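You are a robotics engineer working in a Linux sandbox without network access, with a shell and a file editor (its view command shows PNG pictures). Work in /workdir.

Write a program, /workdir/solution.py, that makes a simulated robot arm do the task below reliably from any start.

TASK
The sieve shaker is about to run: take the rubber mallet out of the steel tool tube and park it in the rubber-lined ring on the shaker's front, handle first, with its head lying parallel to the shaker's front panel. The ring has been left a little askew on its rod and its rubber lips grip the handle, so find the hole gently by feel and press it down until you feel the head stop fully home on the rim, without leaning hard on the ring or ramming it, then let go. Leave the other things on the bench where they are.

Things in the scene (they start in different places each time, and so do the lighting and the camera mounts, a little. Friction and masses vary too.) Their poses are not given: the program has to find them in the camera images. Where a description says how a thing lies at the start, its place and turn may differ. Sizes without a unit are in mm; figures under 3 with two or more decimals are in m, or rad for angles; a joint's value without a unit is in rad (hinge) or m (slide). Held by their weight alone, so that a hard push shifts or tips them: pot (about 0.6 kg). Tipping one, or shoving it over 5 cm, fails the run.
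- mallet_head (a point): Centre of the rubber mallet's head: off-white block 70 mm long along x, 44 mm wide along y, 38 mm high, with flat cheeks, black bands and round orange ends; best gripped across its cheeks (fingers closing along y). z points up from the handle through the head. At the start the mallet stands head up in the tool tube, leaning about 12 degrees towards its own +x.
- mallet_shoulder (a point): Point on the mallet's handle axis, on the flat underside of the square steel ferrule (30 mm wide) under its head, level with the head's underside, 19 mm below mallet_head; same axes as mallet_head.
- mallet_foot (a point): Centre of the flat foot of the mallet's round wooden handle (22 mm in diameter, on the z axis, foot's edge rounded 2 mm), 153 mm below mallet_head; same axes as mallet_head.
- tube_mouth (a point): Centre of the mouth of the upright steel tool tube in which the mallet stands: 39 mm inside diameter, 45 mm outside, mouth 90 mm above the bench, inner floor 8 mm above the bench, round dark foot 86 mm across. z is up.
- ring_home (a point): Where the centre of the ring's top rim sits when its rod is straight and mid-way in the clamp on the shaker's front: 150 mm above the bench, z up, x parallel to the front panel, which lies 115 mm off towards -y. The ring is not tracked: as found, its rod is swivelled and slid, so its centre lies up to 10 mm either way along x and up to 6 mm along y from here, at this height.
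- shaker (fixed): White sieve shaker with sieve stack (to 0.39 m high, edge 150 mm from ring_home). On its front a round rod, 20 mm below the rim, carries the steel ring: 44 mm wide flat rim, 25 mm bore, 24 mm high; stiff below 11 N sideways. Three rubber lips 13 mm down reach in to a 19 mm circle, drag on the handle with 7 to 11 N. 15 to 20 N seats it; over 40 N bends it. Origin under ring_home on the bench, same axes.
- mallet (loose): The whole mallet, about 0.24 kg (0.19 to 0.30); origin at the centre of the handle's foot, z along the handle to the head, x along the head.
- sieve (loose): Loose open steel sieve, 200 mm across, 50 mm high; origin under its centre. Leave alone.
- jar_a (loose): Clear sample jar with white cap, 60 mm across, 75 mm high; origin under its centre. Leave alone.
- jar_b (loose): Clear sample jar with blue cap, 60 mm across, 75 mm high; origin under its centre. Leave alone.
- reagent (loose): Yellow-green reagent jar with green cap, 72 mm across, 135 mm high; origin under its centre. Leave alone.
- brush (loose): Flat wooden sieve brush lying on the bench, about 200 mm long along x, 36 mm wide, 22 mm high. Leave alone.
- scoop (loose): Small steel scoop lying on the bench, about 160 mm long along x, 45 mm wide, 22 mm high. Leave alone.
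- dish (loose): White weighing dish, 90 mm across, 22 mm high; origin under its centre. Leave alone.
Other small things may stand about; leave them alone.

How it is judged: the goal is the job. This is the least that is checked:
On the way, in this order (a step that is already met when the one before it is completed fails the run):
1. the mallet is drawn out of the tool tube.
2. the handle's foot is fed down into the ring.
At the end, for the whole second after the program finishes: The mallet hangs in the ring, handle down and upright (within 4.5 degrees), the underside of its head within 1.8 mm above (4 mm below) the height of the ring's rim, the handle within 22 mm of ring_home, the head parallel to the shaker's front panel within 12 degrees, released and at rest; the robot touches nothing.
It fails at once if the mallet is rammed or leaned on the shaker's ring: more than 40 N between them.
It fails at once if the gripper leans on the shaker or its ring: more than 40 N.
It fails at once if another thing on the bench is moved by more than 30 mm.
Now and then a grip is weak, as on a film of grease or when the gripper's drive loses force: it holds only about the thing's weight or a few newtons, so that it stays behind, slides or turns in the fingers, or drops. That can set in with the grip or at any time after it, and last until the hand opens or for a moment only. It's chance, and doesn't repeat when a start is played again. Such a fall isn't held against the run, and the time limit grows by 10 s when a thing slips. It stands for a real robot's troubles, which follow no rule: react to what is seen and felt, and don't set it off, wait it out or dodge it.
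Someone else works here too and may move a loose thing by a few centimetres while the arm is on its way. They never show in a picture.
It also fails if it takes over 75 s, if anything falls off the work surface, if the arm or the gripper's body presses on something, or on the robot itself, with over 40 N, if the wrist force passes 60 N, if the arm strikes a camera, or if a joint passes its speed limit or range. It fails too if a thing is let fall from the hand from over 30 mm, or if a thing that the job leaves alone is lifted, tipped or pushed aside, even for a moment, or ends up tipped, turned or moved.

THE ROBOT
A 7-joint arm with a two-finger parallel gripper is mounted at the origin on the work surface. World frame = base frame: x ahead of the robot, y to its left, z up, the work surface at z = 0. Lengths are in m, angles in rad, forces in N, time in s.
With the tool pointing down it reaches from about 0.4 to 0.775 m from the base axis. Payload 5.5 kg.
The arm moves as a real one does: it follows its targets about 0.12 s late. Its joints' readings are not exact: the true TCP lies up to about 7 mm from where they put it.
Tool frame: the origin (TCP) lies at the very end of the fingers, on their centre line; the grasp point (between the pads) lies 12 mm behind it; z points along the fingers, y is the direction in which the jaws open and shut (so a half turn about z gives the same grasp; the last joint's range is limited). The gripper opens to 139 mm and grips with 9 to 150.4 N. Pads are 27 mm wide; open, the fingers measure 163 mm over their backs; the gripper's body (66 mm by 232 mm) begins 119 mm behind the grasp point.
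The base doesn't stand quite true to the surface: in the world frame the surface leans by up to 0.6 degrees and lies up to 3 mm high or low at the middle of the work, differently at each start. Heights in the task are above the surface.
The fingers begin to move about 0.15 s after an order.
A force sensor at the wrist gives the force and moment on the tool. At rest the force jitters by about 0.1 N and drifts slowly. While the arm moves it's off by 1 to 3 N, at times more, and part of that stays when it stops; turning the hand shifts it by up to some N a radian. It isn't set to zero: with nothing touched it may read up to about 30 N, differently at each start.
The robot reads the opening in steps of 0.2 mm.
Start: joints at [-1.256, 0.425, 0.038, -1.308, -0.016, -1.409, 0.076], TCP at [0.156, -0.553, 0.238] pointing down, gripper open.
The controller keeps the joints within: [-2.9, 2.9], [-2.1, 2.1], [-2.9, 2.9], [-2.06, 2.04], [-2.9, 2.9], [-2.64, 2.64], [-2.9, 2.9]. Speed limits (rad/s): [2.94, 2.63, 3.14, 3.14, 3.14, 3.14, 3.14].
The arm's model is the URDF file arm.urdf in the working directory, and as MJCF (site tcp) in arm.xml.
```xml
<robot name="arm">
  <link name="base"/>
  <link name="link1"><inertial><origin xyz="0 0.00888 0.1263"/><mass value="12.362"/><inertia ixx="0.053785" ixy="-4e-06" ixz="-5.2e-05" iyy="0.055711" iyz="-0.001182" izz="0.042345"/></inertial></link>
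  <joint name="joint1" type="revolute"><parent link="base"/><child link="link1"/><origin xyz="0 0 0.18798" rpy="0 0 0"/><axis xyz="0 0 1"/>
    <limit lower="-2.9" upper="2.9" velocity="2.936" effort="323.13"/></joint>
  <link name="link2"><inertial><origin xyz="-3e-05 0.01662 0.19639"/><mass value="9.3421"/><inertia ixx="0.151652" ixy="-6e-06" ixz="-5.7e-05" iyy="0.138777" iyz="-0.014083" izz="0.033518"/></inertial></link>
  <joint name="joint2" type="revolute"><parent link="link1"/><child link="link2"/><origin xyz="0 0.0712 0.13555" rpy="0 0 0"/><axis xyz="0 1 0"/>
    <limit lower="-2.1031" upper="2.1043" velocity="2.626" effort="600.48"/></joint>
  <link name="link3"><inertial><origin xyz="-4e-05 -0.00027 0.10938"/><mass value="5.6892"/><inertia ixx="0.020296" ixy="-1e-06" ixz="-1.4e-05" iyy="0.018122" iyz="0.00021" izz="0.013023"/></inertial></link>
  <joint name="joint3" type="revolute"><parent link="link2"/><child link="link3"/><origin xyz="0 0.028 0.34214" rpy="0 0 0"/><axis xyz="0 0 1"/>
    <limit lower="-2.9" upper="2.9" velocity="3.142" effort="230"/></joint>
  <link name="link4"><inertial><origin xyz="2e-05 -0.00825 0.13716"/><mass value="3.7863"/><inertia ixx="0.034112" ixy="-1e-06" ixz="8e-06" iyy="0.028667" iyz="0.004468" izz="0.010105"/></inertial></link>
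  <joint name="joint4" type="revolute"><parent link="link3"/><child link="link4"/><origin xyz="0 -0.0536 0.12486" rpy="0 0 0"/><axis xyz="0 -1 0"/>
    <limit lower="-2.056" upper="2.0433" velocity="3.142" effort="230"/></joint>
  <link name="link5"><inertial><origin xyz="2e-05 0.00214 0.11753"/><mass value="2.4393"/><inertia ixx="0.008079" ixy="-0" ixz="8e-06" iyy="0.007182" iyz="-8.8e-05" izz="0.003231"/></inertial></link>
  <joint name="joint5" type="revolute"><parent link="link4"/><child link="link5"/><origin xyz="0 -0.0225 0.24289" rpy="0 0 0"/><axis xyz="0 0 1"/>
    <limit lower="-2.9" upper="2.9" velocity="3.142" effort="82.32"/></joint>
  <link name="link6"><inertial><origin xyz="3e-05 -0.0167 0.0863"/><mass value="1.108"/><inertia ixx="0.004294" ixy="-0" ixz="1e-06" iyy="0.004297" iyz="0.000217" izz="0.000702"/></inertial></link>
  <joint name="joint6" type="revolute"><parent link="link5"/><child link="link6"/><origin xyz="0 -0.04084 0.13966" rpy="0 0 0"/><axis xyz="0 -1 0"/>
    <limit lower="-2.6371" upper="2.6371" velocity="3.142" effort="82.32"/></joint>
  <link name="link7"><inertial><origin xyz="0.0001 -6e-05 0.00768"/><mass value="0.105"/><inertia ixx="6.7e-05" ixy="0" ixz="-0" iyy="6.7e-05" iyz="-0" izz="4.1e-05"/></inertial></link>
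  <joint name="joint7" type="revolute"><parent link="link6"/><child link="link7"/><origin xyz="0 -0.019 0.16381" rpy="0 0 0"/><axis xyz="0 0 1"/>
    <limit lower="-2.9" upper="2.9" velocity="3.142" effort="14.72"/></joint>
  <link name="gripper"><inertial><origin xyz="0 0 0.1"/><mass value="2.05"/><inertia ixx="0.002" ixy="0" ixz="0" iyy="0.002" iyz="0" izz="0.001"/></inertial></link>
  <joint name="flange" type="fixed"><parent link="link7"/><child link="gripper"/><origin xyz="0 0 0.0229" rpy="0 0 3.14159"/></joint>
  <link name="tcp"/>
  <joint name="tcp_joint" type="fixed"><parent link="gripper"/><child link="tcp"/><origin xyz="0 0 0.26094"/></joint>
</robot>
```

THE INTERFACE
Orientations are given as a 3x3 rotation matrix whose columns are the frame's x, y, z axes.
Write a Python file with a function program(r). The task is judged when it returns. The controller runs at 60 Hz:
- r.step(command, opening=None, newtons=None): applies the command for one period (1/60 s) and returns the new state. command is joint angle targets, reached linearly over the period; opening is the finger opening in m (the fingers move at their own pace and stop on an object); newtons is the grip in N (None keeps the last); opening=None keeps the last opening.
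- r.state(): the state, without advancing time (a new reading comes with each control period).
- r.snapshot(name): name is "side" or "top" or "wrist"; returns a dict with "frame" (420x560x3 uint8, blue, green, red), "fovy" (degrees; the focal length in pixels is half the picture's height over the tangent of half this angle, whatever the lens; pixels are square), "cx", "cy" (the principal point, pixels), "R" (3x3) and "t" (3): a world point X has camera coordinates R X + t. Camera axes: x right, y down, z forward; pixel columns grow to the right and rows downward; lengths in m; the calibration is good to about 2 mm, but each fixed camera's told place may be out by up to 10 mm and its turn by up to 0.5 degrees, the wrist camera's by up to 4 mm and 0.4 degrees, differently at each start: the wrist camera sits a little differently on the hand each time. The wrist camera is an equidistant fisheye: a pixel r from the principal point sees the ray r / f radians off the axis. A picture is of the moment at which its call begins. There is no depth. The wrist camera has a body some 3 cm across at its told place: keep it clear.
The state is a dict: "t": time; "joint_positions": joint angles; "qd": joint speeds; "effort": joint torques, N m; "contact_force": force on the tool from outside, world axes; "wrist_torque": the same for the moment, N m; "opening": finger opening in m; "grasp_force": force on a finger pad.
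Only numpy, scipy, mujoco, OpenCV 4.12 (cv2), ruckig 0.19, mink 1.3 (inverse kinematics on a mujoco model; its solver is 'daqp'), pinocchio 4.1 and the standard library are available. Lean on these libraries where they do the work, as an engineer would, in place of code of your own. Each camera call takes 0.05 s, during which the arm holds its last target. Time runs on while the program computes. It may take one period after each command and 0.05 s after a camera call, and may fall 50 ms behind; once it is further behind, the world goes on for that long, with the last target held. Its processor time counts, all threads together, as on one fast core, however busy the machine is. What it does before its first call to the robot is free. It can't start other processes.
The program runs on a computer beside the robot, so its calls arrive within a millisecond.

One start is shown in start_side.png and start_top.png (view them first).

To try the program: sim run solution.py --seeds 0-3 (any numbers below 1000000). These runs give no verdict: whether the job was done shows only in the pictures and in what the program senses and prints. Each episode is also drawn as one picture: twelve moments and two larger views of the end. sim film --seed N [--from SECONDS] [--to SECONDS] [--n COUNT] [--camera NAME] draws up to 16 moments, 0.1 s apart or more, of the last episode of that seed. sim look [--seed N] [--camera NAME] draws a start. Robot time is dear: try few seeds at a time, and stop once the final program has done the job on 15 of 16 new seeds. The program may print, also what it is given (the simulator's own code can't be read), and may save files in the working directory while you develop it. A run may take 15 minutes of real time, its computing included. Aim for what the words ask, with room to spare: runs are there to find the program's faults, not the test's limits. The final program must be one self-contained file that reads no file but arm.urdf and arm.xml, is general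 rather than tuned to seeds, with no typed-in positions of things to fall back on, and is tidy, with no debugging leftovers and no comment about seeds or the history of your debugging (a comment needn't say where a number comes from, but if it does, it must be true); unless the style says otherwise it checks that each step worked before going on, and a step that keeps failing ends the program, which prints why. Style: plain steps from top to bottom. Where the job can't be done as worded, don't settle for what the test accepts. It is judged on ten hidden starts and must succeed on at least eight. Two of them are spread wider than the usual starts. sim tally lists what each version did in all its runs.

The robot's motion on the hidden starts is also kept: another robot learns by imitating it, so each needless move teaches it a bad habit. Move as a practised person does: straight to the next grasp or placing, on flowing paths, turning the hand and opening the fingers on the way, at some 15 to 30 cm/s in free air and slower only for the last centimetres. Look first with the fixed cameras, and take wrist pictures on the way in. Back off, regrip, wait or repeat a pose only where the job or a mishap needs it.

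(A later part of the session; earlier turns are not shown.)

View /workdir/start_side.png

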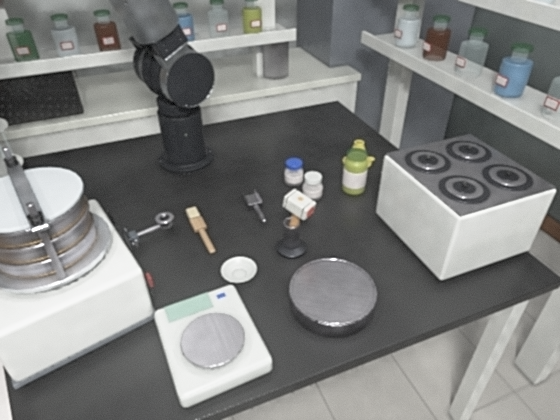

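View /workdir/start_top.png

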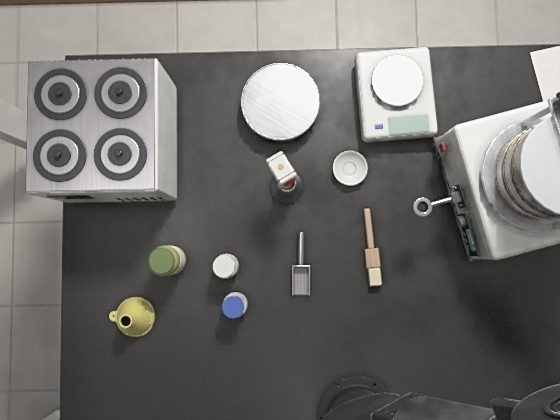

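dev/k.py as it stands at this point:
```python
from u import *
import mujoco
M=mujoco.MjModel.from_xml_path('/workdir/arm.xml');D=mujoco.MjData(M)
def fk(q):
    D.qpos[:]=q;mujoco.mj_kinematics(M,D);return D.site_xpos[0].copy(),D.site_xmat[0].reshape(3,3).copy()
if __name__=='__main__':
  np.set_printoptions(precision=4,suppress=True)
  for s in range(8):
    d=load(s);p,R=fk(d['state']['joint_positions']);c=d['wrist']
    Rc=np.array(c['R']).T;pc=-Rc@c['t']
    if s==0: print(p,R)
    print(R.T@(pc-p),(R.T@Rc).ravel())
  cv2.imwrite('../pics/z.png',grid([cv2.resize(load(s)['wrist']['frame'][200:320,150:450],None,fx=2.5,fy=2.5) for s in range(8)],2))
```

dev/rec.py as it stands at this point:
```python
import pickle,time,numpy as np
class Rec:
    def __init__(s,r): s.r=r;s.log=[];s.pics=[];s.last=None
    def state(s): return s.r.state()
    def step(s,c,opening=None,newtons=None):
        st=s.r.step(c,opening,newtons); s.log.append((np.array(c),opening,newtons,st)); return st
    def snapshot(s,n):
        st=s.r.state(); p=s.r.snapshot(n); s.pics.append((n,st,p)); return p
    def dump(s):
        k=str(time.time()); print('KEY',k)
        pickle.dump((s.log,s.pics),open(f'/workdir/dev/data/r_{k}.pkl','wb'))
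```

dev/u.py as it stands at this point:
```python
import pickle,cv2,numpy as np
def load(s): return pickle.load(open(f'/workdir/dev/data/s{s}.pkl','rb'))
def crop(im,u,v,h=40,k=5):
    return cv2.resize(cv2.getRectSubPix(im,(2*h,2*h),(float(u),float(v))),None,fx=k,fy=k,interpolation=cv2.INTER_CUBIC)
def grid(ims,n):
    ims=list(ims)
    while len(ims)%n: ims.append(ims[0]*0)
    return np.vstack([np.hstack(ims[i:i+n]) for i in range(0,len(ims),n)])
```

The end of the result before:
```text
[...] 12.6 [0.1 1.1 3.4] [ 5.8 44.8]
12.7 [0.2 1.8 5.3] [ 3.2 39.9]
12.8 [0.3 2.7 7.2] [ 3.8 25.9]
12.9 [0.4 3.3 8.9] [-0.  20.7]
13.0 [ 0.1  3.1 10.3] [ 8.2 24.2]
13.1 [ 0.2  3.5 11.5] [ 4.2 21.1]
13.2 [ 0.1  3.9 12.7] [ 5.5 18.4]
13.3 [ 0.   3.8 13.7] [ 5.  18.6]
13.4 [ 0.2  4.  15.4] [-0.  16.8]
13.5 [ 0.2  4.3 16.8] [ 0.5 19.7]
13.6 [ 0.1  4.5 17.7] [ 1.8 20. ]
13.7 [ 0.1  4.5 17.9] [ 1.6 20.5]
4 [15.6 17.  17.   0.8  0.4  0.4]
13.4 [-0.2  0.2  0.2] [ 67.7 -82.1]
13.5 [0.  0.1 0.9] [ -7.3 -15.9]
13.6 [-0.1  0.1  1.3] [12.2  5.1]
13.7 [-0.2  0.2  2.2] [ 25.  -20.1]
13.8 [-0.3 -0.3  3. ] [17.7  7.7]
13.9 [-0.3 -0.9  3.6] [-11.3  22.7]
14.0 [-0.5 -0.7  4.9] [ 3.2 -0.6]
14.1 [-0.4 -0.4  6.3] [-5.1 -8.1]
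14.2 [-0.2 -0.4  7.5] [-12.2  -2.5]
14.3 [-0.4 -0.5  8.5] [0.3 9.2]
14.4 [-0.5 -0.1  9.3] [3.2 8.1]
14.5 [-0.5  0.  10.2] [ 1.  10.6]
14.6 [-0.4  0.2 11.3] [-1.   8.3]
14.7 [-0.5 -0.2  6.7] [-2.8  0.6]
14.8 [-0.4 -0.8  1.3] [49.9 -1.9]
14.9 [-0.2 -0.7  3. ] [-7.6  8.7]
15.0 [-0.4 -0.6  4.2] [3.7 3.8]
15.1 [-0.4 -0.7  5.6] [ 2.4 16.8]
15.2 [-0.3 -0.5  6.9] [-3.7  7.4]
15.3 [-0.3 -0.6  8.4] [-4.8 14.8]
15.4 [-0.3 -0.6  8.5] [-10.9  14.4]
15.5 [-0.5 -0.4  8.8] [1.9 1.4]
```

```bash
cd /workdir/dev; python3 - <<'E'
from k import *
np.set_printoptions(precision=3,suppress=True,linewidth=160)
for s in (3,4,5):
    log,pics=pickle.load(open(f'data/a{s}.pkl','rb'))
    T=np.array([l[3]['t'] for l in log]);W=np.array([np.r_[l[3]['contact_force'],l[3]['wrist_torque']] for l in log])
    Z=np.array([fk(l[3]['joint_positions'])[1][:,2] for l in log])
    i=np.searchsorted(T,[p[1]['t'] for p in pics if p[0]=='side'][1])
    a=slice(i-12,i);b=slice(-12,None)
    print(W[a].mean(0),W[b].mean(0),W[:8].mean(0),np.cross(Z[a].mean(0),[0,0,-2.05*9.81]))
for s in (3,4):
    log,pics=pickle.load(open(f'data/b{s}.pkl','rb'))
    T=np.array([l[3]['t'] for l in log]);W=np.array([np.r_[l[3]['contact_force'],l[3]['wrist_torque']] for l in log])
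    z=np.array([fk(l[3]['joint_positions'])[0][2] for l in log])
    w0=W[(T>11)&(T<11.7)].mean(0)
    for t in np.arange(15.6,23,1):
        m=(T>t)&(T<t+1);print(z[m].mean().round(3),W[m].mean(0)-w0)
E
```

```text
[-0.056 -0.081  0.241  0.157 -0.49   0.002] [-0.175 -0.049  0.014  0.025 -0.013 -0.001] [ 2.046 -0.09   0.1   -0.005 -0.028  0.016] [ 1.052 -4.07   0.   ]
[-1.838 -2.163 -1.868 -0.209 -0.445  0.037] [-1.582 -2.082 -1.445 -0.036  0.011  0.015] [-5.219 -0.493 -1.669 -0.027  0.14   0.045] [-1.534 -3.902 -0.   ]
[ 0.39  -8.268 -0.509 -0.521 -0.534  0.227] [-0.917 -7.534 -0.922 -0.475  0.022  0.149] [ 1.071 -5.409 -1.049 -0.362 -0.04  -0.168] [-0.665 -4.151 -0.   ]
0.255 [-1.78  -3.965  8.922 -1.551  0.839  0.039]
0.239 [-1.816 -3.81   8.898 -1.488  0.822  0.038]
0.222 [-1.746 -3.765  8.957 -1.398  0.791  0.037]
0.205 [-1.787 -3.598  8.802 -1.261  0.757  0.034]
0.188 [-1.783 -3.431  8.787 -1.143  0.704  0.032]
0.173 [-1.69  -3.348  8.722 -1.081  0.647  0.034]
0.165 [-1.651 -3.299  8.692 -1.045  0.62   0.033]
0.158 [-2.361 -1.661 13.863 -0.824  0.858 -0.011]
0.261 [-0.585 -0.606  8.789 -0.134  0.304  0.007]
0.243 [-0.417 -0.428  8.901 -0.111  0.295  0.006]
0.226 [-0.371 -0.457  8.752 -0.093  0.274  0.006]
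0.208 [-0.47  -0.371  8.716 -0.071  0.266  0.005]
0.19 [-0.365 -0.337  8.848 -0.053  0.255  0.005]
0.174 [-0.54  -0.257  8.829 -0.041  0.244  0.002]
0.166 [-0.363 -0.146  8.723 -0.035  0.239  0.005]
0.159 [-0.656  1.894 13.112  0.464  0.381 -0.041]
```

```bash
cd /workdir; cat > solution.py <<'E'
"""Take the mallet out of the tool tube and park it in the ring on the sieve shaker.

Poses are 4x4 matrices. The "hand" frame sits at the TCP with z pointing back up the
fingers and x towards the wrist camera, so a square grasp gives it the mallet's axes.
The mallet's frame sits at the centre of its head.
"""
from collections import deque
from itertools import product

import cv2
import mink
import mujoco
import numpy as np
import ruckig
from scipy.optimize import least_squares
from scipy.spatial.transform import Rotation

DT = 1 / 60
TCP_TO_HAND = np.diag([1.0, -1.0, -1.0, 1.0])
SENSOR_ABOVE_TCP = 0.284
SHOULDER = np.array([0.0, 0.0, 0.3235])
WRIST_ABOVE_TCP = 0.4477
WRIST_REACH = 0.83              # shoulder to wrist, with the elbow still a little bent
BODY_ROW, FINGER_ROW = 270, 222  # wrist picture rows where the gripper starts to hide things

HEAD_WIDTH, HEAD_HALF_HEIGHT, FOOT_BELOW_HEAD = 0.044, 0.019, 0.153
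LEAN, HEAD_HEIGHT_IN_TUBE = np.radians(12.2), 0.1595
RIM_HEIGHT, RIM_RADIUS, BORE_RADIUS = 0.150, 0.022, 0.0125
LIPS_DEPTH = 0.013

GRIP_DEPTH, GRIP_FORCE = 0.010, 100.0   # fingertips below the head's centre; newtons
FAST, NEAR = 0.27, 0.12                 # m/s in free air and close to things
TOUCH_FORCE, SEAT_FORCE = 5.0, 17.0
TRIES = 4


class Failure(Exception):
    """The job cannot go on."""


class Slip(Exception):
    """The mallet is no longer held well enough for the current step."""


# ---------------------------------------------------------------- geometry

def pose(xyz=(0, 0, 0), yaw=0.0, pitch=0.0, roll=0.0):
    T = np.eye(4)
    T[:3, :3] = Rotation.from_euler("ZYX", [yaw, pitch, roll]).as_matrix()
    T[:3, 3] = xyz
    return T


def coordinates(T):
    """x, y, z, yaw, pitch, roll of a pose."""
    return np.r_[T[:3, 3], Rotation.from_matrix(T[:3, :3]).as_euler("ZYX")]


def apply(T, points):
    return np.asarray(points) @ T[:3, :3].T + T[:3, 3]


def nudged(T, steps):
    """T shifted by steps[..., :3] and turned in place by the rotation vector steps[..., 3:]."""
    steps = np.asarray(steps, float)
    out = np.tile(T, steps.shape[:-1] + (1, 1))
    out[..., :3, :3] = Rotation.from_rotvec(steps[..., 3:]).as_matrix() @ T[:3, :3]
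    out[..., :3, 3] += steps[..., :3]
    return out


def shifted(T, offset):
    return nudged(T, np.r_[offset, 0, 0, 0])


def unit(v):
    return v / (np.linalg.norm(v, axis=-1, keepdims=True) + 1e-12)


def circle(count):
    angles = np.arange(count) * 2 * np.pi / count
    return np.c_[np.cos(angles), np.sin(angles), np.zeros(count)]


def span(reach, step):
    count = int(round(reach / step))
    return np.arange(-count, count + 1) * step


# ---------------------------------------------------------------- pictures

class View:
    """A picture with its calibration."""

    def __init__(self, shot, fisheye=False):
        self.image = shot["frame"].astype(np.float32)
        self.focal = len(self.image) / 2 / np.tan(np.radians(shot["fovy"]) / 2)
        self.centre = np.array([shot["cx"], shot["cy"]])
        self.fisheye = fisheye
        self.last_row = BODY_ROW if fisheye else len(self.image) - 3
        self.to_camera = np.eye(4)
        self.to_camera[:3, :3], self.to_camera[:3, 3] = shot["R"], shot["t"]
        self.eye = np.linalg.inv(self.to_camera)[:3, 3]

    def project(self, points):
        p = apply(self.to_camera, points)
        if self.fisheye:
            off_axis = np.hypot(p[..., :1], p[..., 1:2]) + 1e-12
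            return p[..., :2] * (np.arctan2(off_axis, p[..., 2:]) / off_axis * self.focal) + self.centre
        return p[..., :2] / p[..., 2:] * self.focal + self.centre

    def shows(self, pixels):
        u, v = pixels[..., 0], pixels[..., 1]
        return (u > 2) & (u < self.image.shape[1] - 3) & (v > 2) & (v < self.last_row)

    def colours(self, pixels, interpolation=cv2.INTER_LINEAR):
        return cv2.remap(self.image, pixels.astype(np.float32), None, interpolation,
                         borderMode=cv2.BORDER_REPLICATE)

    def plan(self, xs, ys, height):
        """A horizontal grid of points and the (smoothed) picture resampled on it."""
        grid = np.stack(np.meshgrid(xs, ys, [height], indexing="ij"), -1)[:, :, 0]
        return grid, cv2.GaussianBlur(self.colours(self.project(grid)), (0, 0), 0.8)


PLAN_STEP = 0.002
BENCH_XS, BENCH_YS = np.arange(0.25, 0.85, PLAN_STEP), np.arange(-0.45, 0.55, PLAN_STEP)


def around(plan, radius):
    """For each cell of a plan, its values on a circle about that cell."""
    offsets = np.round(circle(16)[:, :2] * radius / PLAN_STEP).astype(int)
    return np.array([np.roll(plan, tuple(o), (0, 1)) for o in offsets])


def peaks(grid, score, count):
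    score, found = score.copy(), []
    for _ in range(count):
        found.append(grid[np.unravel_index(score.argmax(), score.shape)])
        score[np.linalg.norm(grid - found[-1], axis=-1) < 0.02] = -np.inf
    return found


def subpixel_peak(response, offsets):
    """Place and height of each row's peak; the height is 0 if it lies at the row's end."""
    top = response.argmax(1)
    i, rows = top.clip(1, response.shape[1] - 2), np.arange(len(response))
    a, b, c = response[rows, i - 1], response[rows, i], response[rows, i + 1]
    fraction = (a - c) / (2 * np.minimum(a - 2 * b + c, -1e-6))
    return offsets[i] + fraction.clip(-1, 1) * (offsets[1] - offsets[0]), b * (top == i)


# ---------------------------------------------------------------- seeing the ring

def spot_ring(view, xs, ys):
    """The best match for a steel rim with a dark bore."""
    grid, plan = view.plan(xs, ys, RIM_HEIGHT)
    grey = plan.mean(2)
    rim = around(grey, (RIM_RADIUS + BORE_RADIUS) / 2)
    over_bore = np.sort(rim - around(grey, 0.008), 0)[2]
    over_bench = np.sort(np.abs(rim - around(grey, RIM_RADIUS + 0.005)), 0)[3]
    score = np.minimum(over_bore, 2 * over_bench + 0.3 * over_bore)
    return peaks(grid, score, 1)[0] if score.max() > 12 else None


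def panel_direction(view, ring):
    """Yaw of the shaker: the direction along which the front panel's edges run."""
    yaws = np.radians(span(60, 1))
    strip = np.stack(np.meshgrid(span(0.13, 0.004), -np.arange(0.07, 0.17, 0.001), [0.0],
                                 indexing="ij"), -1)[:, :, 0]
    sharpness = [np.square(np.diff(view.colours(view.project(apply(pose(ring, yaw), strip)))
                                   .mean((0, 2)))).sum() for yaw in yaws]
    return yaws[np.argmax(sharpness)]


class Ring:
    """The ring's place, refined with each wrist picture that shows it."""

    def __init__(self, view):
        self.centre = spot_ring(view, BENCH_XS, BENCH_YS)
        if self.centre is None:
            raise Failure("the ring is not to be seen")
        self.yaw = panel_direction(view, self.centre)
        self.rays = []

    def update(self, view):
        if view.project(self.centre)[1] > FINGER_ROW or not view.shows(view.project(self.centre)):
            return False
        window = span(0.05, PLAN_STEP)
        centre = spot_ring(view, self.centre[0] + window, self.centre[1] + window)
        if centre is None:
            return False
        spokes, radii = circle(40), RIM_RADIUS + span(0.0044, 0.0002)
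        for _ in range(2):
            grey = view.colours(view.project(centre + spokes[:, None] * radii[:, None]),
                                cv2.INTER_CUBIC).mean(2)
            edge, contrast = subpixel_peak(np.abs(grey[:, 8:] - grey[:, :-8]), radii[4:-4])
            fit = least_squares(lambda p: (spokes[:, :2] @ p[:2] + p[2] - edge)[contrast > 0] / 4e-4,
                                [0, 0, RIM_RADIUS], loss="cauchy", x_scale=1e-3, max_nfev=10)
            centre = centre + [*fit.x[:2], 0]
        print("  ring", np.round(centre*1e3,1), round(fit.x[2]*1e3,1), np.sum(np.abs(fit.fun) < 2))
        if np.sum(np.abs(fit.fun) < 2) < 24 or abs(fit.x[2] - RIM_RADIUS) > 0.0025:
            return False
        # The rays together give the height, the latest one the place at that height.
        slope = (centre - view.eye)[:2] / (centre - view.eye)[2]
        self.rays.append((centre[:2], slope))
        places, slopes = (a - a.mean(0) for a in map(np.array, zip(*self.rays)))
        rise = -np.sum(places * slopes) / (np.sum(slopes ** 2) + 0.05)
        self.centre = centre + np.r_[slope, 1] * rise
        print("    ->", np.round(self.centre*1e3,1))
        return True


# ---------------------------------------------------------------- seeing the mallet

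TAN, RED, GREY = np.array([[-1, 0, 1], [0, -1, 1], [1 / 3, 1 / 3, 1 / 3]])


def mallet_marks():
    """Outlines on the head: point, tangent, face normal, colour mix, whether a thin line."""
    marks = []
    for c, s, _ in circle(20):
        marks.append(([0.0072 * c, 0.0072 * s, 0.0192], [-s, c, 0], [0, 0, 1], TAN, False))
        for end in (1, -1):
            marks.append(([end * 0.0353, end * 0.0156 * c, 0.0156 * s], [0, -end * s, c],
                          [end, 0, 0], RED, False))
    for end, y in product((1, -1), np.linspace(-0.014, 0.014, 10)):
        marks.append(([end * 0.025, y, 0.019], [0, 1, 0], [0, 0, 1], -GREY, True))
    return [np.array(column) for column in zip(*marks)]


def mallet_contrasts():
    """Pairs of points on and off a coloured patch: on, off, face normal, colour mix."""
    pairs = []
    for c, s, _ in circle(6):
        pairs.append(([0.003 * c, 0.003 * s, 0.019], [0.012 * c, 0.012 * s, 0.019], [0, 0, 1], TAN / 25))
        for end in (1, -1):
            pairs.append(([end * 0.035, 0.008 * c, 0.006 * s], [end * 0.035, 0.021 * c, 0.026 * s],
                          [end, 0, 0], RED / 40))
    for side, x in product((1, -1), (-0.018, 0, 0.018)):
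        pairs.append(([x, side * 0.017, 0.019], [x, side * 0.027, 0.019], [0, 0, 1], GREY / 40))
    return [np.array(column) for column in zip(*pairs)]


MARKS, CONTRASTS = mallet_marks(), mallet_contrasts()


def search_mallet(view, candidates):
    """The candidate pose that looks most like the mallet, and the count of contrasts it meets."""
    on, off, normal, mix = CONTRASTS
    turns, places = candidates[:, :3, :3].transpose(0, 2, 1), candidates[:, None, :3, 3]
    points = on @ turns + places
    on_px, off_px = view.project(points), view.project(off @ turns + places)
    contrast = ((view.colours(on_px) - view.colours(off_px)) * mix).sum(2)
    facing = (unit(view.eye - points) * (normal @ turns)).sum(2) > 0.03
    score = (np.tanh(contrast).clip(-0.3, 1) * (facing & view.shows(on_px) & view.shows(off_px))).sum(1)
    return candidates[score.argmax()], score.max()


def variations(T, x=(0,), y=(0,), z=(0,), turn_x=(0,), turn_y=(0,), turn_z=(0,)):
    steps = np.stack(np.meshgrid(x, y, z, turn_x, turn_y, turn_z), -1)
    return nudged(T, steps.reshape(-1, 6))


def fit_mallet(view, guess, freedom, axes=np.eye(3)):
    """Fit the head's outlines. freedom: the expected shifts and turns from guess, along axes.

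    Returns the pose, or None if too few outlines are found where they should be.
    """
    point, tangent, normal, mix, is_line = MARKS
    basis = np.kron(np.eye(2), axes) * freedom
    x = np.zeros(6)
    for reach in (4, 2):
        T = nudged(guess, basis @ x)
        pixels = view.project(apply(T, point))
        along = unit(view.project(apply(T, point + 1e-4 * tangent)) - pixels)
        across = np.c_[-along[:, 1], along[:, 0]]
        offsets = span(reach + 1, 0.25)
        colours = view.colours(pixels[:, None] + offsets[:, None] * across[:, None], cv2.INTER_CUBIC)
        profile = (colours * mix[:, None]).sum(2)
        before, middle, after = profile[:, :-8], profile[:, 4:-4], profile[:, 8:]
        response = np.where(is_line[:, None], middle - (before + after) / 2, before - after)
        offset, strength = subpixel_peak(response, offsets[4:-4])
        facing = (unit(view.eye - apply(T, point)) * (normal @ T[:3, :3].T)).sum(1) > 0.1
        use = facing & view.shows(pixels) & (strength > 10)
        if use.sum() < 18:
            return None
        seen = (pixels + offset[:, None] * across)[use]

        def misfit(x):
            drawn = view.project(apply(nudged(guess, basis @ x), point[use]))
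            return np.r_[((drawn - seen) * across[use]).sum(1) / 0.5, x]

        fit = least_squares(misfit, x, loss="soft_l1", max_nfev=6)
        x = fit.x
    good = np.sum(np.abs(fit.fun[:-6]) < 2)
    return nudged(guess, basis @ x) if good >= max(18, 0.5 * np.sum(facing & view.shows(pixels))) else None


def spot_standing_mallet(view):
    """Rough pose of the mallet in its tube, from the tan dot on the white head."""
    dot = np.array([0, 0, HEAD_HALF_HEIGHT])
    grid, plan = view.plan(BENCH_XS, BENCH_YS, HEAD_HEIGHT_IN_TUBE + HEAD_HALF_HEIGHT)
    tan, white = plan @ TAN.astype(np.float32), plan.min(2) / 255
    dotness = (tan - around(tan, 0.015).max(0)) * around(white, 0.015).min(0) ** 2
    leaning = [pose(place, yaw, LEAN) @ pose(-dot)
               for place, yaw in product(peaks(grid, dotness, 5), np.radians(np.arange(0, 360, 6)))]
    mallet, score = search_mallet(view, np.array(leaning))
    return mallet if score > 8 else None


def track_standing_mallet(view, guess):
    """The mallet's pose in the tube from a wrist picture, even if it has been moved."""
    small, turns = span(0.009, 0.003), np.radians(span(8, 8))
    best, score = search_mallet(view, variations(guess, small, small, turn_z=turns))
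    if score < 9:
        wide = span(0.08, 0.004)
        best, _ = search_mallet(view, variations(guess, wide, wide))
        best, score = search_mallet(view, variations(best, small, small, turn_z=np.radians(span(40, 5))))
    print("  track", round(score,1))
    if score < 7:
        return None
    return fit_mallet(view, best, [0.005, 0.005, 0.004, 1e-4, 1e-4, 0.2])


# ---------------------------------------------------------------- the arm

class Arm:
    """Cartesian motion of the hand. Moves that overlap in time add up to one flowing path."""

    def __init__(self, robot):
        model = mujoco.MjModel.from_xml_path("arm.xml")
        self.commanded, self.measured = mink.Configuration(model), mink.Configuration(model)
        self.reach_task = mink.FrameTask("tcp", "site", 1.0, 0.5, lm_damping=1e-3)
        self.elbow_task = mink.PostureTask(model, cost=[0, 0, 0.02, 0, 0, 0, 0], gain=0.02)
        self.elbow_task.set_target(np.zeros(7))
        self.limits = [mink.ConfigurationLimit(model),
                       mink.VelocityLimit(model, {f"joint{i}": 1.8 for i in range(1, 8)})]
        self.robot, self.state = robot, robot.state()
        self.commanded.update(self.state["joint_positions"])
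        self.goal, self.moves = coordinates(self.hand()), []
        self.opening, self.newtons = None, None
        self.wrenches, self.zero = deque(maxlen=12), np.zeros(6)

    def hand(self):
        self.measured.update(self.state["joint_positions"])
        return self.measured.get_transform_frame_to_world("tcp", "site").as_matrix() @ TCP_TO_HAND

    def target(self):
        """Coordinates of the hand's present target."""
        return self.goal - sum(direction * profile.at_time(clock)[0][0]
                               for direction, profile, clock in self.moves)

    def start(self, hand, speed):
        """Begin a move from the last goal to the given pose, on top of any move under way."""
        goal = coordinates(hand)
        change = goal - self.goal
        length = max(np.linalg.norm(change[:3]), 0.25 * np.linalg.norm(change[3:]), 1e-6)
        limits, profile = ruckig.InputParameter(1), ruckig.Trajectory(1)
        limits.current_position, limits.target_position = [length], [0.0]
        limits.max_velocity, limits.max_acceleration, limits.max_jerk = [speed], [0.7], [4.0]
        ruckig.Ruckig(1).calculate(limits, profile)
        self.moves.append((change / length, profile, 0.0))
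        self.goal = goal

    def stop(self):
        self.goal, self.moves = self.target(), []

    def time_left(self):
        return max((profile.duration - clock for _, profile, clock in self.moves), default=0.0)

    def step(self, velocity=(0, 0, 0), dt=DT):
        """One control period: advance the moves by dt, and drift at the given velocity."""
        self.goal[:3] += np.multiply(velocity, dt)
        self.moves = [(direction, profile, clock + dt) for direction, profile, clock in self.moves
                      if clock + dt < profile.duration]
        target = self.target()
        self.reach_task.set_target(mink.SE3.from_matrix(pose(target[:3], *target[3:]) @ TCP_TO_HAND))
        speeds = mink.solve_ik(self.commanded, [self.reach_task, self.elbow_task], dt, "daqp",
                               damping=1e-6, limits=self.limits)
        self.commanded.integrate_inplace(speeds, dt)
        self.state = self.robot.step(self.commanded.q, self.opening, self.newtons)
        self.wrenches.append(np.r_[self.state["contact_force"], self.state["wrist_torque"]])

    def run(self, until_left=0.0):
        while self.time_left() > until_left:
            self.step()

    def go(self, hand, speed, until_left=0.0):
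        self.start(hand, speed)
        self.run(until_left)

    def wait(self, seconds):
        for _ in range(round(seconds / DT)):
            self.step()

    def look(self, velocity=(0, 0, 0)):
        """A wrist picture, and the hand's pose in it. The target stands still during the camera
        call, so it runs ahead just before and catches up just after, and the arm glides on."""
        self.step(velocity, 2.5 * DT)
        view, hand = View(self.robot.snapshot("wrist"), fisheye=True), self.hand()
        self.step(velocity, 2.5 * DT)
        return view, hand

    def tare(self):
        self.zero = np.mean(self.wrenches, 0)

    def wrench(self, periods=3):
        return np.mean(list(self.wrenches)[-periods:], 0) - self.zero


# ---------------------------------------------------------------- the steps

def grasp_pose(mallet):
    """Square on the head, or tilted back towards the robot as far as the reach demands."""
    upright = pose(mallet[:3, 3] + [0, 0, 0.175], coordinates(mallet)[3])
    for tilt in np.radians(np.arange(0, -25, -1)):
        in_mallet = pose(pitch=tilt) @ pose([0, 0, -GRIP_DEPTH])
        wrists = [apply(T @ in_mallet, [0, 0, WRIST_ABOVE_TCP]) for T in (mallet, upright)]
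        if np.linalg.norm(wrists - SHOULDER, axis=1).max() < WRIST_REACH:
            return mallet @ in_mallet
    raise Failure("the mallet is out of reach")


def hover_pose(mallet):
    """Over the head and a little on the robot's side, with the hand half-way to its tilt."""
    grasp = coordinates(grasp_pose(mallet))
    inward = -0.02 * unit(grasp[:2])
    return pose(grasp[:3] + [*inward, 0.09], grasp[3], grasp[4] - 0.06, grasp[5])


def travel_to_mallet(arm, mallet, ring):
    """Swing round the shaker, looking at the ring in passing."""
    bearing = np.arctan2(ring.centre[1], ring.centre[0]) - 0.3
    arm.go(pose([0.41 * np.cos(bearing), 0.41 * np.sin(bearing), 0.31], bearing + 0.1), FAST, 0.52)
    arm.start(hover_pose(mallet), FAST)
    for _ in range(2):
        arm.wait(0.35)
        ring.update(arm.look()[0])


def descend_on_mallet(arm, mallet):
    """Bring the open fingers down round the head, correcting by wrist pictures on the way."""
    for _ in range(2 * TRIES):
        arm.run(until_left=0.55)
        seen = track_standing_mallet(arm.look()[0], mallet)
        if seen is None:
            arm.run(until_left=0.1)
            continue
        mallet = seen
        arm.go(hover_pose(mallet), FAST, until_left=0.4)
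        arm.go(grasp_pose(mallet), NEAR, until_left=0.62)
        seen = track_standing_mallet(arm.look()[0], mallet)
        print("  mallet", np.round(coordinates(mallet),4), seen is not None and np.round(coordinates(seen),4))
        if seen is not None and np.linalg.norm(seen[:3, 3] - mallet[:3, 3]) < 0.012:
            arm.go(grasp_pose(seen), NEAR)
            return seen
        mallet = mallet if seen is None else seen
        arm.stop()
        arm.start(hover_pose(mallet), NEAR)
    raise Failure("the wrist camera does not find the mallet")


class Grip:
    """Closes the fingers on the head and keeps track of the mallet's pose in the hand."""

    def __init__(self, arm, mallet):
        self.arm = arm
        arm.opening, arm.newtons = 0.0, GRIP_FORCE
        for _ in range(60):
            arm.step()
            if arm.state["grasp_force"] > 0.8 * GRIP_FORCE:
                break
        # The pads square the cheeks up and centre them; only the pitch is the mallet's own.
        x, _, z, _, pitch, _ = coordinates(np.linalg.inv(arm.hand()) @ mallet)
        self.held = self.first = pose([x, 0, z], pitch=pitch)
        self.measured = False

    def mallet(self):
        return self.arm.hand() @ self.held

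    def foot(self):
        return apply(self.mallet(), [0, 0, -FOOT_BELOW_HEAD])

    def hand_for(self, mallet):
        return mallet @ np.linalg.inv(self.held)

    def check(self, view, hand):
        """Measure the head's place in the hand; raises Slip if it has left the fingers."""
        if abs(self.arm.state["opening"] - HEAD_WIDTH) > 0.005:
            raise Slip("the fingers are not on the head's cheeks")
        axes, guess = hand[:3, :3], hand @ self.held
        seen = fit_mallet(view, guess, [0.003, 0.003, 0.002, 1e-4, 1e-4, 0.01], axes)
        if seen is not None:
            seen = np.linalg.inv(hand) @ seen
            print("  held", round(self.arm.state["t"],2), np.round(coordinates(seen)*1e3,1), round(self.arm.state["grasp_force"]))
            shift = np.abs(seen - self.held)[:3, 3]
            if not self.measured:
                self.held = self.first = seen
                self.measured = True
                return
            if np.all(shift < [0.0008, 0.0008, 0.002]):
                return
        grid = variations(self.held, x=span(0.015, 0.003), z=span(0.03, 0.005), turn_y=np.radians(span(40, 8)))
        guess, score = search_mallet(view, hand @ grid)
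        seen = fit_mallet(view, guess, [0.005, 0.001, 0.005, 1e-4, 0.15, 0.01], axes)
        if seen is None:
            raise Slip("the head is not to be seen between the fingers")
        self.held = np.linalg.inv(hand) @ seen
        print("  MOVED", round(self.arm.state["t"],2), np.round(coordinates(self.held)*1e3,1), score)

    def slid(self):
        """How far the head has moved up (+) or down (-) the fingers."""
        return self.held[2, 3] - self.first[2, 3]


def draw_out(arm, grip, mallet):
    """Lift the mallet clear of the tube, bringing it upright over the tube's middle."""
    grip.check(*arm.look())
    over_tube = mallet[:2, 3] - 0.11 * mallet[:2, 2]
    lifted = pose([*over_tube, RIM_HEIGHT + 0.025 + FOOT_BELOW_HEAD], coordinates(mallet)[3])
    arm.start(grip.hand_for(lifted), 0.2)
    for left in (0.85, 0.6):
        arm.run(until_left=left)
        grip.check(*arm.look())
        if grip.slid() < -0.004:
            raise Slip("the mallet stays behind in the tube")
    arm.run(until_left=0.5)


def over_ring(ring, foot_height):
    return pose(ring.centre + [0, 0, foot_height + FOOT_BELOW_HEAD], ring.yaw)


def carry_to_ring(arm, grip, ring):
    """Bring the foot just over the bore, sighting the ring past the head on the way in."""
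    sighting = pose(yaw=ring.yaw) @ pose([-0.012, 0.015, 0.025 + FOOT_BELOW_HEAD - GRIP_DEPTH])
    arm.start(shifted(sighting, ring.centre), FAST)
    for left in (0.85, 0.48):
        arm.run(until_left=left)
        view, hand = arm.look()
        ring.update(view)
        grip.check(view, hand)
    arm.go(grip.hand_for(over_ring(ring, 0.013)), NEAR)


def yielding(force):
    """Sideways velocity that gives way to the ring's push."""
    push = np.linalg.norm(force[:2])
    return unit(force[:2]) * min(0.0012 * max(push - 1.0, 0.0), 0.008)


def feel_into_bore(arm, grip, ring):
    """Lower the foot. If it lands on the rim, the wrist moment tells which side of the foot
    is touching: slide the other way under a light load until the foot drops in."""
    def depth():
        return ring.centre[2] - grip.foot()[2]

    def descent(force):
        return np.clip(0.003 * (TOUCH_FORCE - force[2]), -0.01, 0.012)

    for _ in range(15):
        arm.step([0, 0, -0.02])
    arm.tare()
    while arm.wrench()[2] < 2.5 and depth() < 0.007:
        arm.step([0, 0, -0.02])
    print("  touch", round(arm.state["t"],2), round(depth()*1e3,1), np.round(arm.wrench(),2))
    if depth() >= 0.007:
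        return True
    rim, touching_side = depth(), np.zeros(2)
    arm.goal[2] = arm.hand()[2, 3] - 0.0005
    for _ in range(round(5 / DT)):
        force, moment = np.split(arm.wrench(), 2)
        if depth() > rim + 0.005:
            print("  in", round(arm.state["t"],2), np.round((grip.foot()-ring.centre)*1e3,1))
            return True
        lever = grip.foot() - apply(arm.hand(), [0, 0, SENSOR_ABOVE_TCP])
        about_foot = moment - np.cross(lever, force)
        if force[2] > 2:
            touching_side += 0.06 * (np.array([-about_foot[1], about_foot[0]]) / force[2] - touching_side)
        slide = -0.006 * touching_side / max(np.linalg.norm(touching_side), 0.008)
        arm.step([*(slide * np.clip(force[2] / 3, 0, 1) + 0.5 * yielding(force)), -descent(force)])
    return False


def press_home(arm, grip, ring):
    """Push the handle through the lips until the head stops on the rim."""
    def gap():
        return grip.mallet()[2, 3] - HEAD_HALF_HEIGHT - ring.centre[2]

    speed = 0.02
    for period in range(round(10 / DT)):
        force = arm.wrench()[:3]
        if force[2] > SEAT_FORCE and gap() < 0.006:
            arm.wait(0.15)
            print("  seated", round(arm.state["t"],2), round(gap()*1e3,1), np.round(arm.wrench(),1))
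            return
        through_lips = gap() < FOOT_BELOW_HEAD - HEAD_HALF_HEIGHT - LIPS_DEPTH - 0.006
        allowed = np.clip(3.0 * (gap() - 0.006), 0.008, 0.09 if through_lips else 0.025)
        speed = min(speed + 0.3 * DT, allowed * np.clip((SEAT_FORCE + 4 - force[2]) / 7, -0.2, 1))
        velocity = [*yielding(force), -speed]
        if period % 15 == 14 and gap() > 0.004:
            grip.check(*arm.look(velocity))
            if grip.slid() > 0.008:
                raise Slip("the head slides up between the fingers")
        else:
            arm.step(velocity)
        if gap() < -0.008:
            raise Slip("the hand went past the seat without feeling it")
    raise Failure("the handle jams in the ring")


def open_fingers(arm, width):
    arm.opening = width
    for _ in range(60):
        arm.step()
        if arm.state["opening"] > HEAD_WIDTH + 0.75 * (width - HEAD_WIDTH):
            return
    raise Failure("the fingers do not open")


def park_mallet(robot):
    arm = Arm(robot)

    # 1. Find the ring and the mallet with the top camera.
    top = View(robot.snapshot("top"))
    ring, mallet = Ring(top), spot_standing_mallet(top)
    if mallet is None:
        raise Failure("the mallet is not to be seen")
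    print("  top", np.round(coordinates(mallet),3), ring.centre, ring.yaw)

    # 2. Grasp the head and draw the mallet out of the tube.
    arm.opening = 0.1
    travel_to_mallet(arm, mallet, ring)
    mallet = descend_on_mallet(arm, mallet)
    grip = Grip(arm, mallet)
    draw_out(arm, grip, mallet)

    # 3. Feed the handle into the ring and press the head home.
    carry_to_ring(arm, grip, ring)
    if not feel_into_bore(arm, grip, ring):
        raise Failure("the foot does not find the bore")
    press_home(arm, grip, ring)

    # 4. Let go and withdraw.
    open_fingers(arm, 0.07)
    arm.go(shifted(arm.hand(), [0, 0, 0.06]), 0.18)


def program(r):
    try:
        park_mallet(r)
    except (Failure, Slip) as reason:
        print("Stopped:", reason)
E
cat > dev/w.py <<'E'
import sys; sys.path.insert(0,'/workdir/dev')
from rec import Rec
G={}
exec(compile(open('/workdir/solution.py').read(),'solution.py','exec'),G)
def program(r):
    r=Rec(r)
    try: G['program'](r)
    finally: r.dump()
E
cat > dev/o1.py <<'E'
import sys,time; sys.path.insert(0,'/workdir')
from u import *
from solution import *
import solution as S
np.set_printoptions(precision=1,suppress=True,linewidth=160)
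osm=S.search_mallet
def sm(v,c):
    r=osm(v,c); print('   sc',round(r[1],1),end=''); return r
S.search_mallet=sm
for s in range(24):
    t=time.time();v=View(load(s)['top']);r=Ring(v);m=spot_standing_mallet(v);c=coordinates(m)
    print(s,r.centre*1e3,np.degrees(r.yaw).round(),c[:3]*1e3,np.degrees(c[3]).round(),np.degrees(coordinates(grasp_pose(m))[4]).round(),round(time.time()-t,2))
for s in (3,4,5):
    log,pics=pickle.load(open(f'data/a{s}.pkl','rb'))
    v=View(pics[0][2]);r=Ring(v);m=spot_standing_mallet(v);print()
    for n,st,p in pics:
        if n=='wrist':
            v=View(p,True);t=time.time();r.update(v);t1=time.time();q=track_standing_mallet(v,m);t2=time.time()
            print(round(st['t'],1),None if q is None else coordinates(q)*1e3,round(t1-t,3),round(t2-t1,3))
E
cd dev; python3 o1.py
```

```text
   sc 15.70 [ 554. -210.  150.] -16.0 [498.2 286.8 159.9] 18.0 12.0 0.15
   sc 15.81 [ 534. -166.  150.] -10.0 [466.2 123.2 159.9] -18.0 12.0 0.12
   sc 14.22 [ 508. -202.  150.] -14.0 [460.5 218.  159.9] -30.0 12.0 0.12
   sc 14.43 [ 558. -156.  150.] 11.0 [580.1 157.2 159.9] 12.0 12.0 0.11
   sc 15.84 [ 570. -184.  150.] -12.0 [530.3 191.6 159.9] -24.0 12.0 0.12
   sc 16.65 [ 516. -182.  150.] -13.0 [602.1 118.8 159.9] -12.0 12.0 0.12
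   sc 16.46 [ 528. -212.  150.] -3.0 [590.1 120.8 159.9] -12.0 12.0 0.12
   sc 14.57 [ 538. -144.  150.] -7.0 [526.3 290.4 159.9] 24.0 12.0 0.13
   sc 14.98 [ 504. -132.  150.] 8.0 [544.  122.4 159.9] -6.0 12.0 0.13
   sc 15.89 [ 580. -200.  150.] 3.0 [542.5 280.  159.9] 30.0 12.0 0.15
   sc 14.810 [ 576. -216.  150.] -8.0 [500.3  92.4 159.9] 24.0 12.0 0.13
   sc 16.211 [ 548. -200.  150.] -10.0 [636.5 186.  159.9] -30.0 12.0 0.13
   sc 14.112 [ 500. -134.  150.] -10.0 [546.3 219.6 159.9] -24.0 12.0 0.14
   sc 15.513 [ 552. -154.  150.] 3.0 [658.  286.4 159.9] -6.0 9.0 0.12
   sc 13.114 [ 576. -196.  150.] 10.0 [458.2 110.8 159.9] 18.0 12.0 0.12
   sc 13.815 [ 556. -142.  150.] -13.0 [542.1 228.8 159.9] -12.0 12.0 0.12
   sc 16.116 [ 540. -200.  150.] -4.0 [630.3  72.4 159.9] 24.0 12.0 0.16
   sc 15.617 [ 558. -216.  150.] -8.0 [536.  165.6 159.9] 6.0 12.0 0.12
   sc 15.618 [ 526. -160.  150.] -13.0 [496.   81.6 159.9] 6.0 12.0 0.12
   sc 15.719 [ 544. -180.  150.] 14.0 [598.3 100.4 159.9] 24.0 12.0 0.12
   sc 14.420 [ 508. -196.  150.] 1.0 [582.5 156.  159.9] 30.0 12.0 0.12
   sc 13.121 [ 580. -164.  150.] -12.0 [612.5 322.  159.9] -30.0 12.0 0.12
   sc 13.222 [ 520. -216.  150.] 3.0 [588.3 262.4 159.9] 24.0 12.0 0.13
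   sc 13.123 [ 560. -174.  150.] -12.0 [476.3 171.6 159.9] -24.0 12.0 0.13
   sc 14.3
   sc 0.0   sc 0.0   sc 0.0  track 0.0
0.7 None 0.0 0.012
   sc 0.0   sc 0.0   sc 0.0  track 0.0
1.2 None 0.0 0.012
  ring [ 563.9 -146.9  150. ] 21.4 37
    -> [ 563.9 -146.9  150. ]
   sc 1.5   sc 4.9   sc 5.3  track 5.3
1.8 None 0.007 0.012
  ring [ 564.1 -146.7  150. ] 21.6 38
    -> [ 564.2 -146.6  149.6]
   sc 12.2  track 12.2
2.2 [586.4 171.8 155.2 239.2 212.9  -0. ] 0.006 0.009
  ring [ 564. -146.  150.] 21.5 39
    -> [ 564.2 -145.9  148.8]
   sc 15.6  track 15.6
2.6 [584.2 165.9 162.5 242.5 212.9  -0. ] 0.005 0.006
  ring [ 563.6 -144.9  150. ] 21.5 40
    -> [ 563.7 -145.2  148.1]
   sc 14.2  track 14.2
3.0 [584.  166.1 163.2 239.4 212.9  -0. ] 0.005 0.007
  ring [ 563.1 -143.6  150. ] 21.3 37
    -> [ 563.  -144.6  147.6]
   sc 14.7  track 14.7
3.3 [583.6 167.5 162.2 244.2 212.9   0. ] 0.005 0.006
  ring [ 562.7 -141.8  150. ] 21.4 39
    -> [ 562.1 -143.8  147.1]
   sc 12.0  track 12.0
3.7 [582.9 168.  162.1 241.5 212.9  -0. ] 0.006 0.007
   sc 11.9  track 11.9
4.2 [582.2 168.5 160.8 236.3 212.9   0. ] 0.0 0.007
   sc 11.9  track 11.9
4.6 [582.  168.2 160.  244.5 212.9   0. ] 0.0 0.007
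   sc 15.6  track 15.6
5.0 [581.8 168.1 159.9 239.2 212.9   0. ] 0.0 0.007
   sc 17.2  track 17.2
5.3 [581.6 167.8 159.4 250.8 212.9  -0. ] 0.0 0.006
   sc 16.5  track 16.5
6.1 [582.7 168.1 161.8 246.4 212.9  -0. ] 0.0 0.007
   sc 11.8  track 11.8
7.5 [582.3 168.6 161.5 242.2 212.9   0. ] 0.0 0.007
   sc 12.3  track 12.3
7.9 [582.8 168.4 161.8 236.7 212.9  -0. ] 0.0 0.008
  ring [ 562.9 -143.1  150. ] 21.5 33
    -> [ 562.4 -144.3  147.2]
   sc 13.2  track 13.2
8.3 [583.3 167.4 163.6 243.6 212.9   0. ] 0.007 0.007
  ring [ 563.  -144.1  150. ] 21.4 40
    -> [ 562.5 -144.7  147.4]
   sc 13.3  track 13.3
8.6 [583.5 166.8 162.8 255.6 212.9   0. ] 0.005 0.007
  ring [ 563.2 -144.8  150. ] 21.3 40
    -> [ 562.8 -145.   147.5]
   sc 13.4  track 13.4
9.0 [583.4 166.7 161.8 274.8 212.9   0. ] 0.005 0.006
  ring [ 563.2 -144.7  150. ] 21.3 40
    -> [ 562.8 -144.9  147.6]
   sc 13.3  track 13.3
9.7 [583.5 166.5 162.3 257.5 212.9   0. ] 0.006 0.007
   sc 15.8
   sc 0.0   sc 0.0   sc 0.0  track 0.0
0.7 None 0.0 0.012
  ring [ 585.1 -186.   150. ] 21.8 31
    -> [ 585.1 -186.   150. ]
   sc 0.0   sc 0.0   sc 0.0  track 0.0
1.2 None 0.005 0.011
  ring [ 586.  -185.5  150. ] 21.6 39
    -> [ 586.7 -185.   148.6]
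   sc 0.0   sc 2.2   sc 4.4  track 4.4
1.8 None 0.005 0.011
  ring [ 586.4 -185.   150. ] 21.5 38
    -> [ 587.1 -184.8  148.2]
   sc 9.0   sc 8.2   sc 9.0  track 9.0
2.2 [ 540.9  190.7  162.5 -380.3  212.9    0. ] 0.005 0.017
  ring [ 586.5 -184.6  150. ] 21.4 38
    -> [ 587.1 -184.6  148. ]
   sc 10.8  track 10.8
2.6 [ 541.7  193.1  161.6 -381.4  212.9   -0. ] 0.005 0.007
  ring [ 586.2 -184.   150. ] 21.3 39
    -> [ 586.6 -184.5  148. ]
   sc 11.2  track 11.2
3.0 [ 541.8  194.3  161.5 -371.1  212.9   -0. ] 0.005 0.006
  ring [ 585.9 -183.1  150. ] 21.7 40
    -> [ 586.1 -184.   147.9]
   sc 11.4  track 11.4
3.3 [ 541.4  194.5  161.  -365.4  212.9   -0. ] 0.005 0.006
  ring [ 585.4 -181.9  150. ] 21.8 39
    -> [ 585.3 -183.5  147.8]
   sc 11.8  track 11.8
3.7 [ 541.   195.2  160.4 -383.8  212.9   -0. ] 0.005 0.006
  ring [ 584.8 -180.   150. ] 21.5 30
    -> [ 584.4 -182.6  147.4]
   sc 11.9  track 11.9
4.2 [ 541.   195.2  161.4 -388.3  212.9   -0. ] 0.005 0.007
  ring [ 584.6 -179.5  150. ] 21.2 31
    -> [ 584.1 -182.6  147.3]
   sc 11.9  track 11.9
4.6 [ 540.5  195.1  159.9 -375.7  212.9   -0. ] 0.005 0.006
   sc 15.0  track 15.0
5.0 [ 540.3  195.1  159.9 -399.4  212.9   -0. ] 0.0 0.006
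   sc 15.8  track 15.8
5.4 [ 540.5  194.6  160.6 -381.9  212.9   -0. ] 0.0 0.006
   sc 15.8  track 15.8
6.1 [ 540.4  194.5  160.9 -380.4  212.9   -0. ] 0.0 0.007
  ring [ 585.5 -180.2  150. ] 21.7 36
    -> [ 585.4 -182.6  147.1]
   sc 11.9  track 11.9
7.5 [ 541.1  195.6  161.2 -374.5  212.9   -0. ] 0.005 0.006
  ring [ 585.6 -181.2  150. ] 21.8 40
    -> [ 585.5 -183.2  147.1]
   sc 11.8  track 11.8
7.9 [ 541.2  195.5  160.2 -393.5  212.9   -0. ] 0.005 0.007
  ring [ 585.8 -182.6  150. ] 21.7 38
    -> [ 585.6 -184.   147.1]
   sc 11.8  track 11.8
8.3 [ 541.1  195.4  159.4 -376.8  212.9   -0. ] 0.005 0.006
  ring [ 585.7 -183.4  150. ] 21.5 40
    -> [ 585.4 -184.3  147.2]
   sc 11.2  track 11.2
8.7 [ 540.8  196.7  157.1 -383.8  212.9   -0. ] 0.005 0.007
  ring [ 585.4 -183.9  150. ] 21.5 39
    -> [ 585.  -184.2  147.2]
   sc 5.2   sc 7.3   sc 8.9  track 8.9
9.0 None 0.005 0.018
  ring [ 585.2 -184.1  150. ] 21.4 38
    -> [ 584.7 -184.1  147.3]
   sc 6.5   sc 8.8   sc 9.0  track 9.0
9.4 [ 541.7  192.7  160.1 -389.4  212.9    0. ] 0.004 0.019
  ring [ 585.1 -184.1  150. ] 21.4 37
    -> [ 584.6 -184.1  147.3]
   sc 7.3   sc 9.0   sc 9.8  track 9.8
10.0 [ 540.8  195.5  157.5 -408.7  212.9   -0. ] 0.005 0.019
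   sc 16.6
   sc 0.0   sc 0.0   sc 0.0  track 0.0
0.7 None 0.0 0.012
   sc 0.0   sc 0.0   sc 0.0  track 0.0
1.2 None 0.0 0.012
  ring [ 529.1 -191.8  150. ] 21.4 39
    -> [ 529.1 -191.8  150. ]
   sc 0.6   sc 4.5   sc 5.1  track 5.1
1.8 None 0.006 0.011
  ring [ 530.1 -189.5  150. ] 21.3 40
    -> [ 531.  -189.   146.1]
   sc 16.4  track 16.4
2.2 [ 613.1  113.8  160.9 -154.8  212.9   -0. ] 0.006 0.006
  ring [ 530.5 -187.6  150. ] 21.3 40
    -> [ 531.2 -187.7  143.5]
   sc 16.6  track 16.6
2.6 [ 613.5  115.6  160.9 -147.1  212.9    0. ] 0.005 0.006
  ring [ 530.8 -185.4  150. ] 21.0 38
    -> [ 530.5 -187.   142.3]
   sc 15.8  track 15.8
3.0 [ 613.5  117.6  160.6 -144.1  212.9    0. ] 0.005 0.007
  ring [ 530.9 -182.8  150. ] 20.9 38
    -> [ 529.4 -186.3  142. ]
   sc 13.4  track 13.4
3.4 [ 613.1  119.1  159.9 -158.7  212.9   -0. ] 0.006 0.007
  ring [ 531.4 -179.8  150. ] 20.8 30
    -> [ 528.4 -185.4  141.6]
   sc 11.9  track 11.9
3.7 [ 612.6  120.5  159.4 -163.3  212.9   -0. ] 0.005 0.007
  ring [ 531.9 -178.1  150. ] 21.1 28
    -> [ 527.7 -185.3  141.6]
   sc 11.9  track 11.9
4.1 [ 612.   121.2  158.4 -155.1  212.9    0. ] 0.005 0.006
  ring [ 532.2 -177.1  150. ] 21.3 30
    -> [ 527.3 -185.1  141.6]
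   sc 11.6  track 11.6
4.5 [ 611.   120.9  155.5 -155.6  212.9    0. ] 0.006 0.007
   sc 13.6  track 13.6
4.9 [ 611.6  120.8  157.9 -147.6  212.9    0. ] 0.0 0.007
   sc 15.9  track 15.9
5.3 [ 611.2  120.7  157.2 -149.6  212.9   -0. ] 0.0 0.008
   sc 16.4  track 16.4
6.0 [ 611.5  120.8  158.1 -161.2  212.9   -0. ] 0.0 0.007
  ring [ 531.4 -178.8  150. ] 20.9 29
    -> [ 528.6 -184.8  141.5]
   sc 11.9  track 11.9
7.4 [ 612.8  121.2  160.7 -149.9  212.9    0. ] 0.006 0.008
  ring [ 531.5 -180.6  150. ] 21.0 36
    -> [ 529.  -185.3  141.4]
   sc 11.8  track 11.8
7.8 [ 613.   120.4  159.2 -156.5  212.9   -0. ] 0.006 0.007
  ring [ 531.9 -182.9  150. ] 20.8 38
    -> [ 529.7 -186.   141.4]
   sc 11.7  track 11.7
8.2 [ 613.7  120.2  158.5 -150.6  212.9   -0. ] 0.005 0.011
  ring [ 532.  -184.8  150. ] 21.0 40
    -> [ 530.3 -186.2  141.4]
   sc 11.9  track 11.9
8.6 [ 614.2  119.1  158.5 -151.1  212.9   -0. ] 0.006 0.007
  ring [ 532.  -186.1  150. ] 21.2 38
    -> [ 530.6 -186.3  141.4]
   sc 11.7  track 11.7
8.9 [ 614.4  118.1  158.8 -151.1  212.9   -0. ] 0.005 0.006
  ring [ 532.  -186.2  150. ] 21.1 37
    -> [ 530.6 -186.3  141.5]
   sc 11.7  track 11.7
9.6 [ 614.5  118.3  158.8 -157.3  212.9   -0. ] 0.005 0.006
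```

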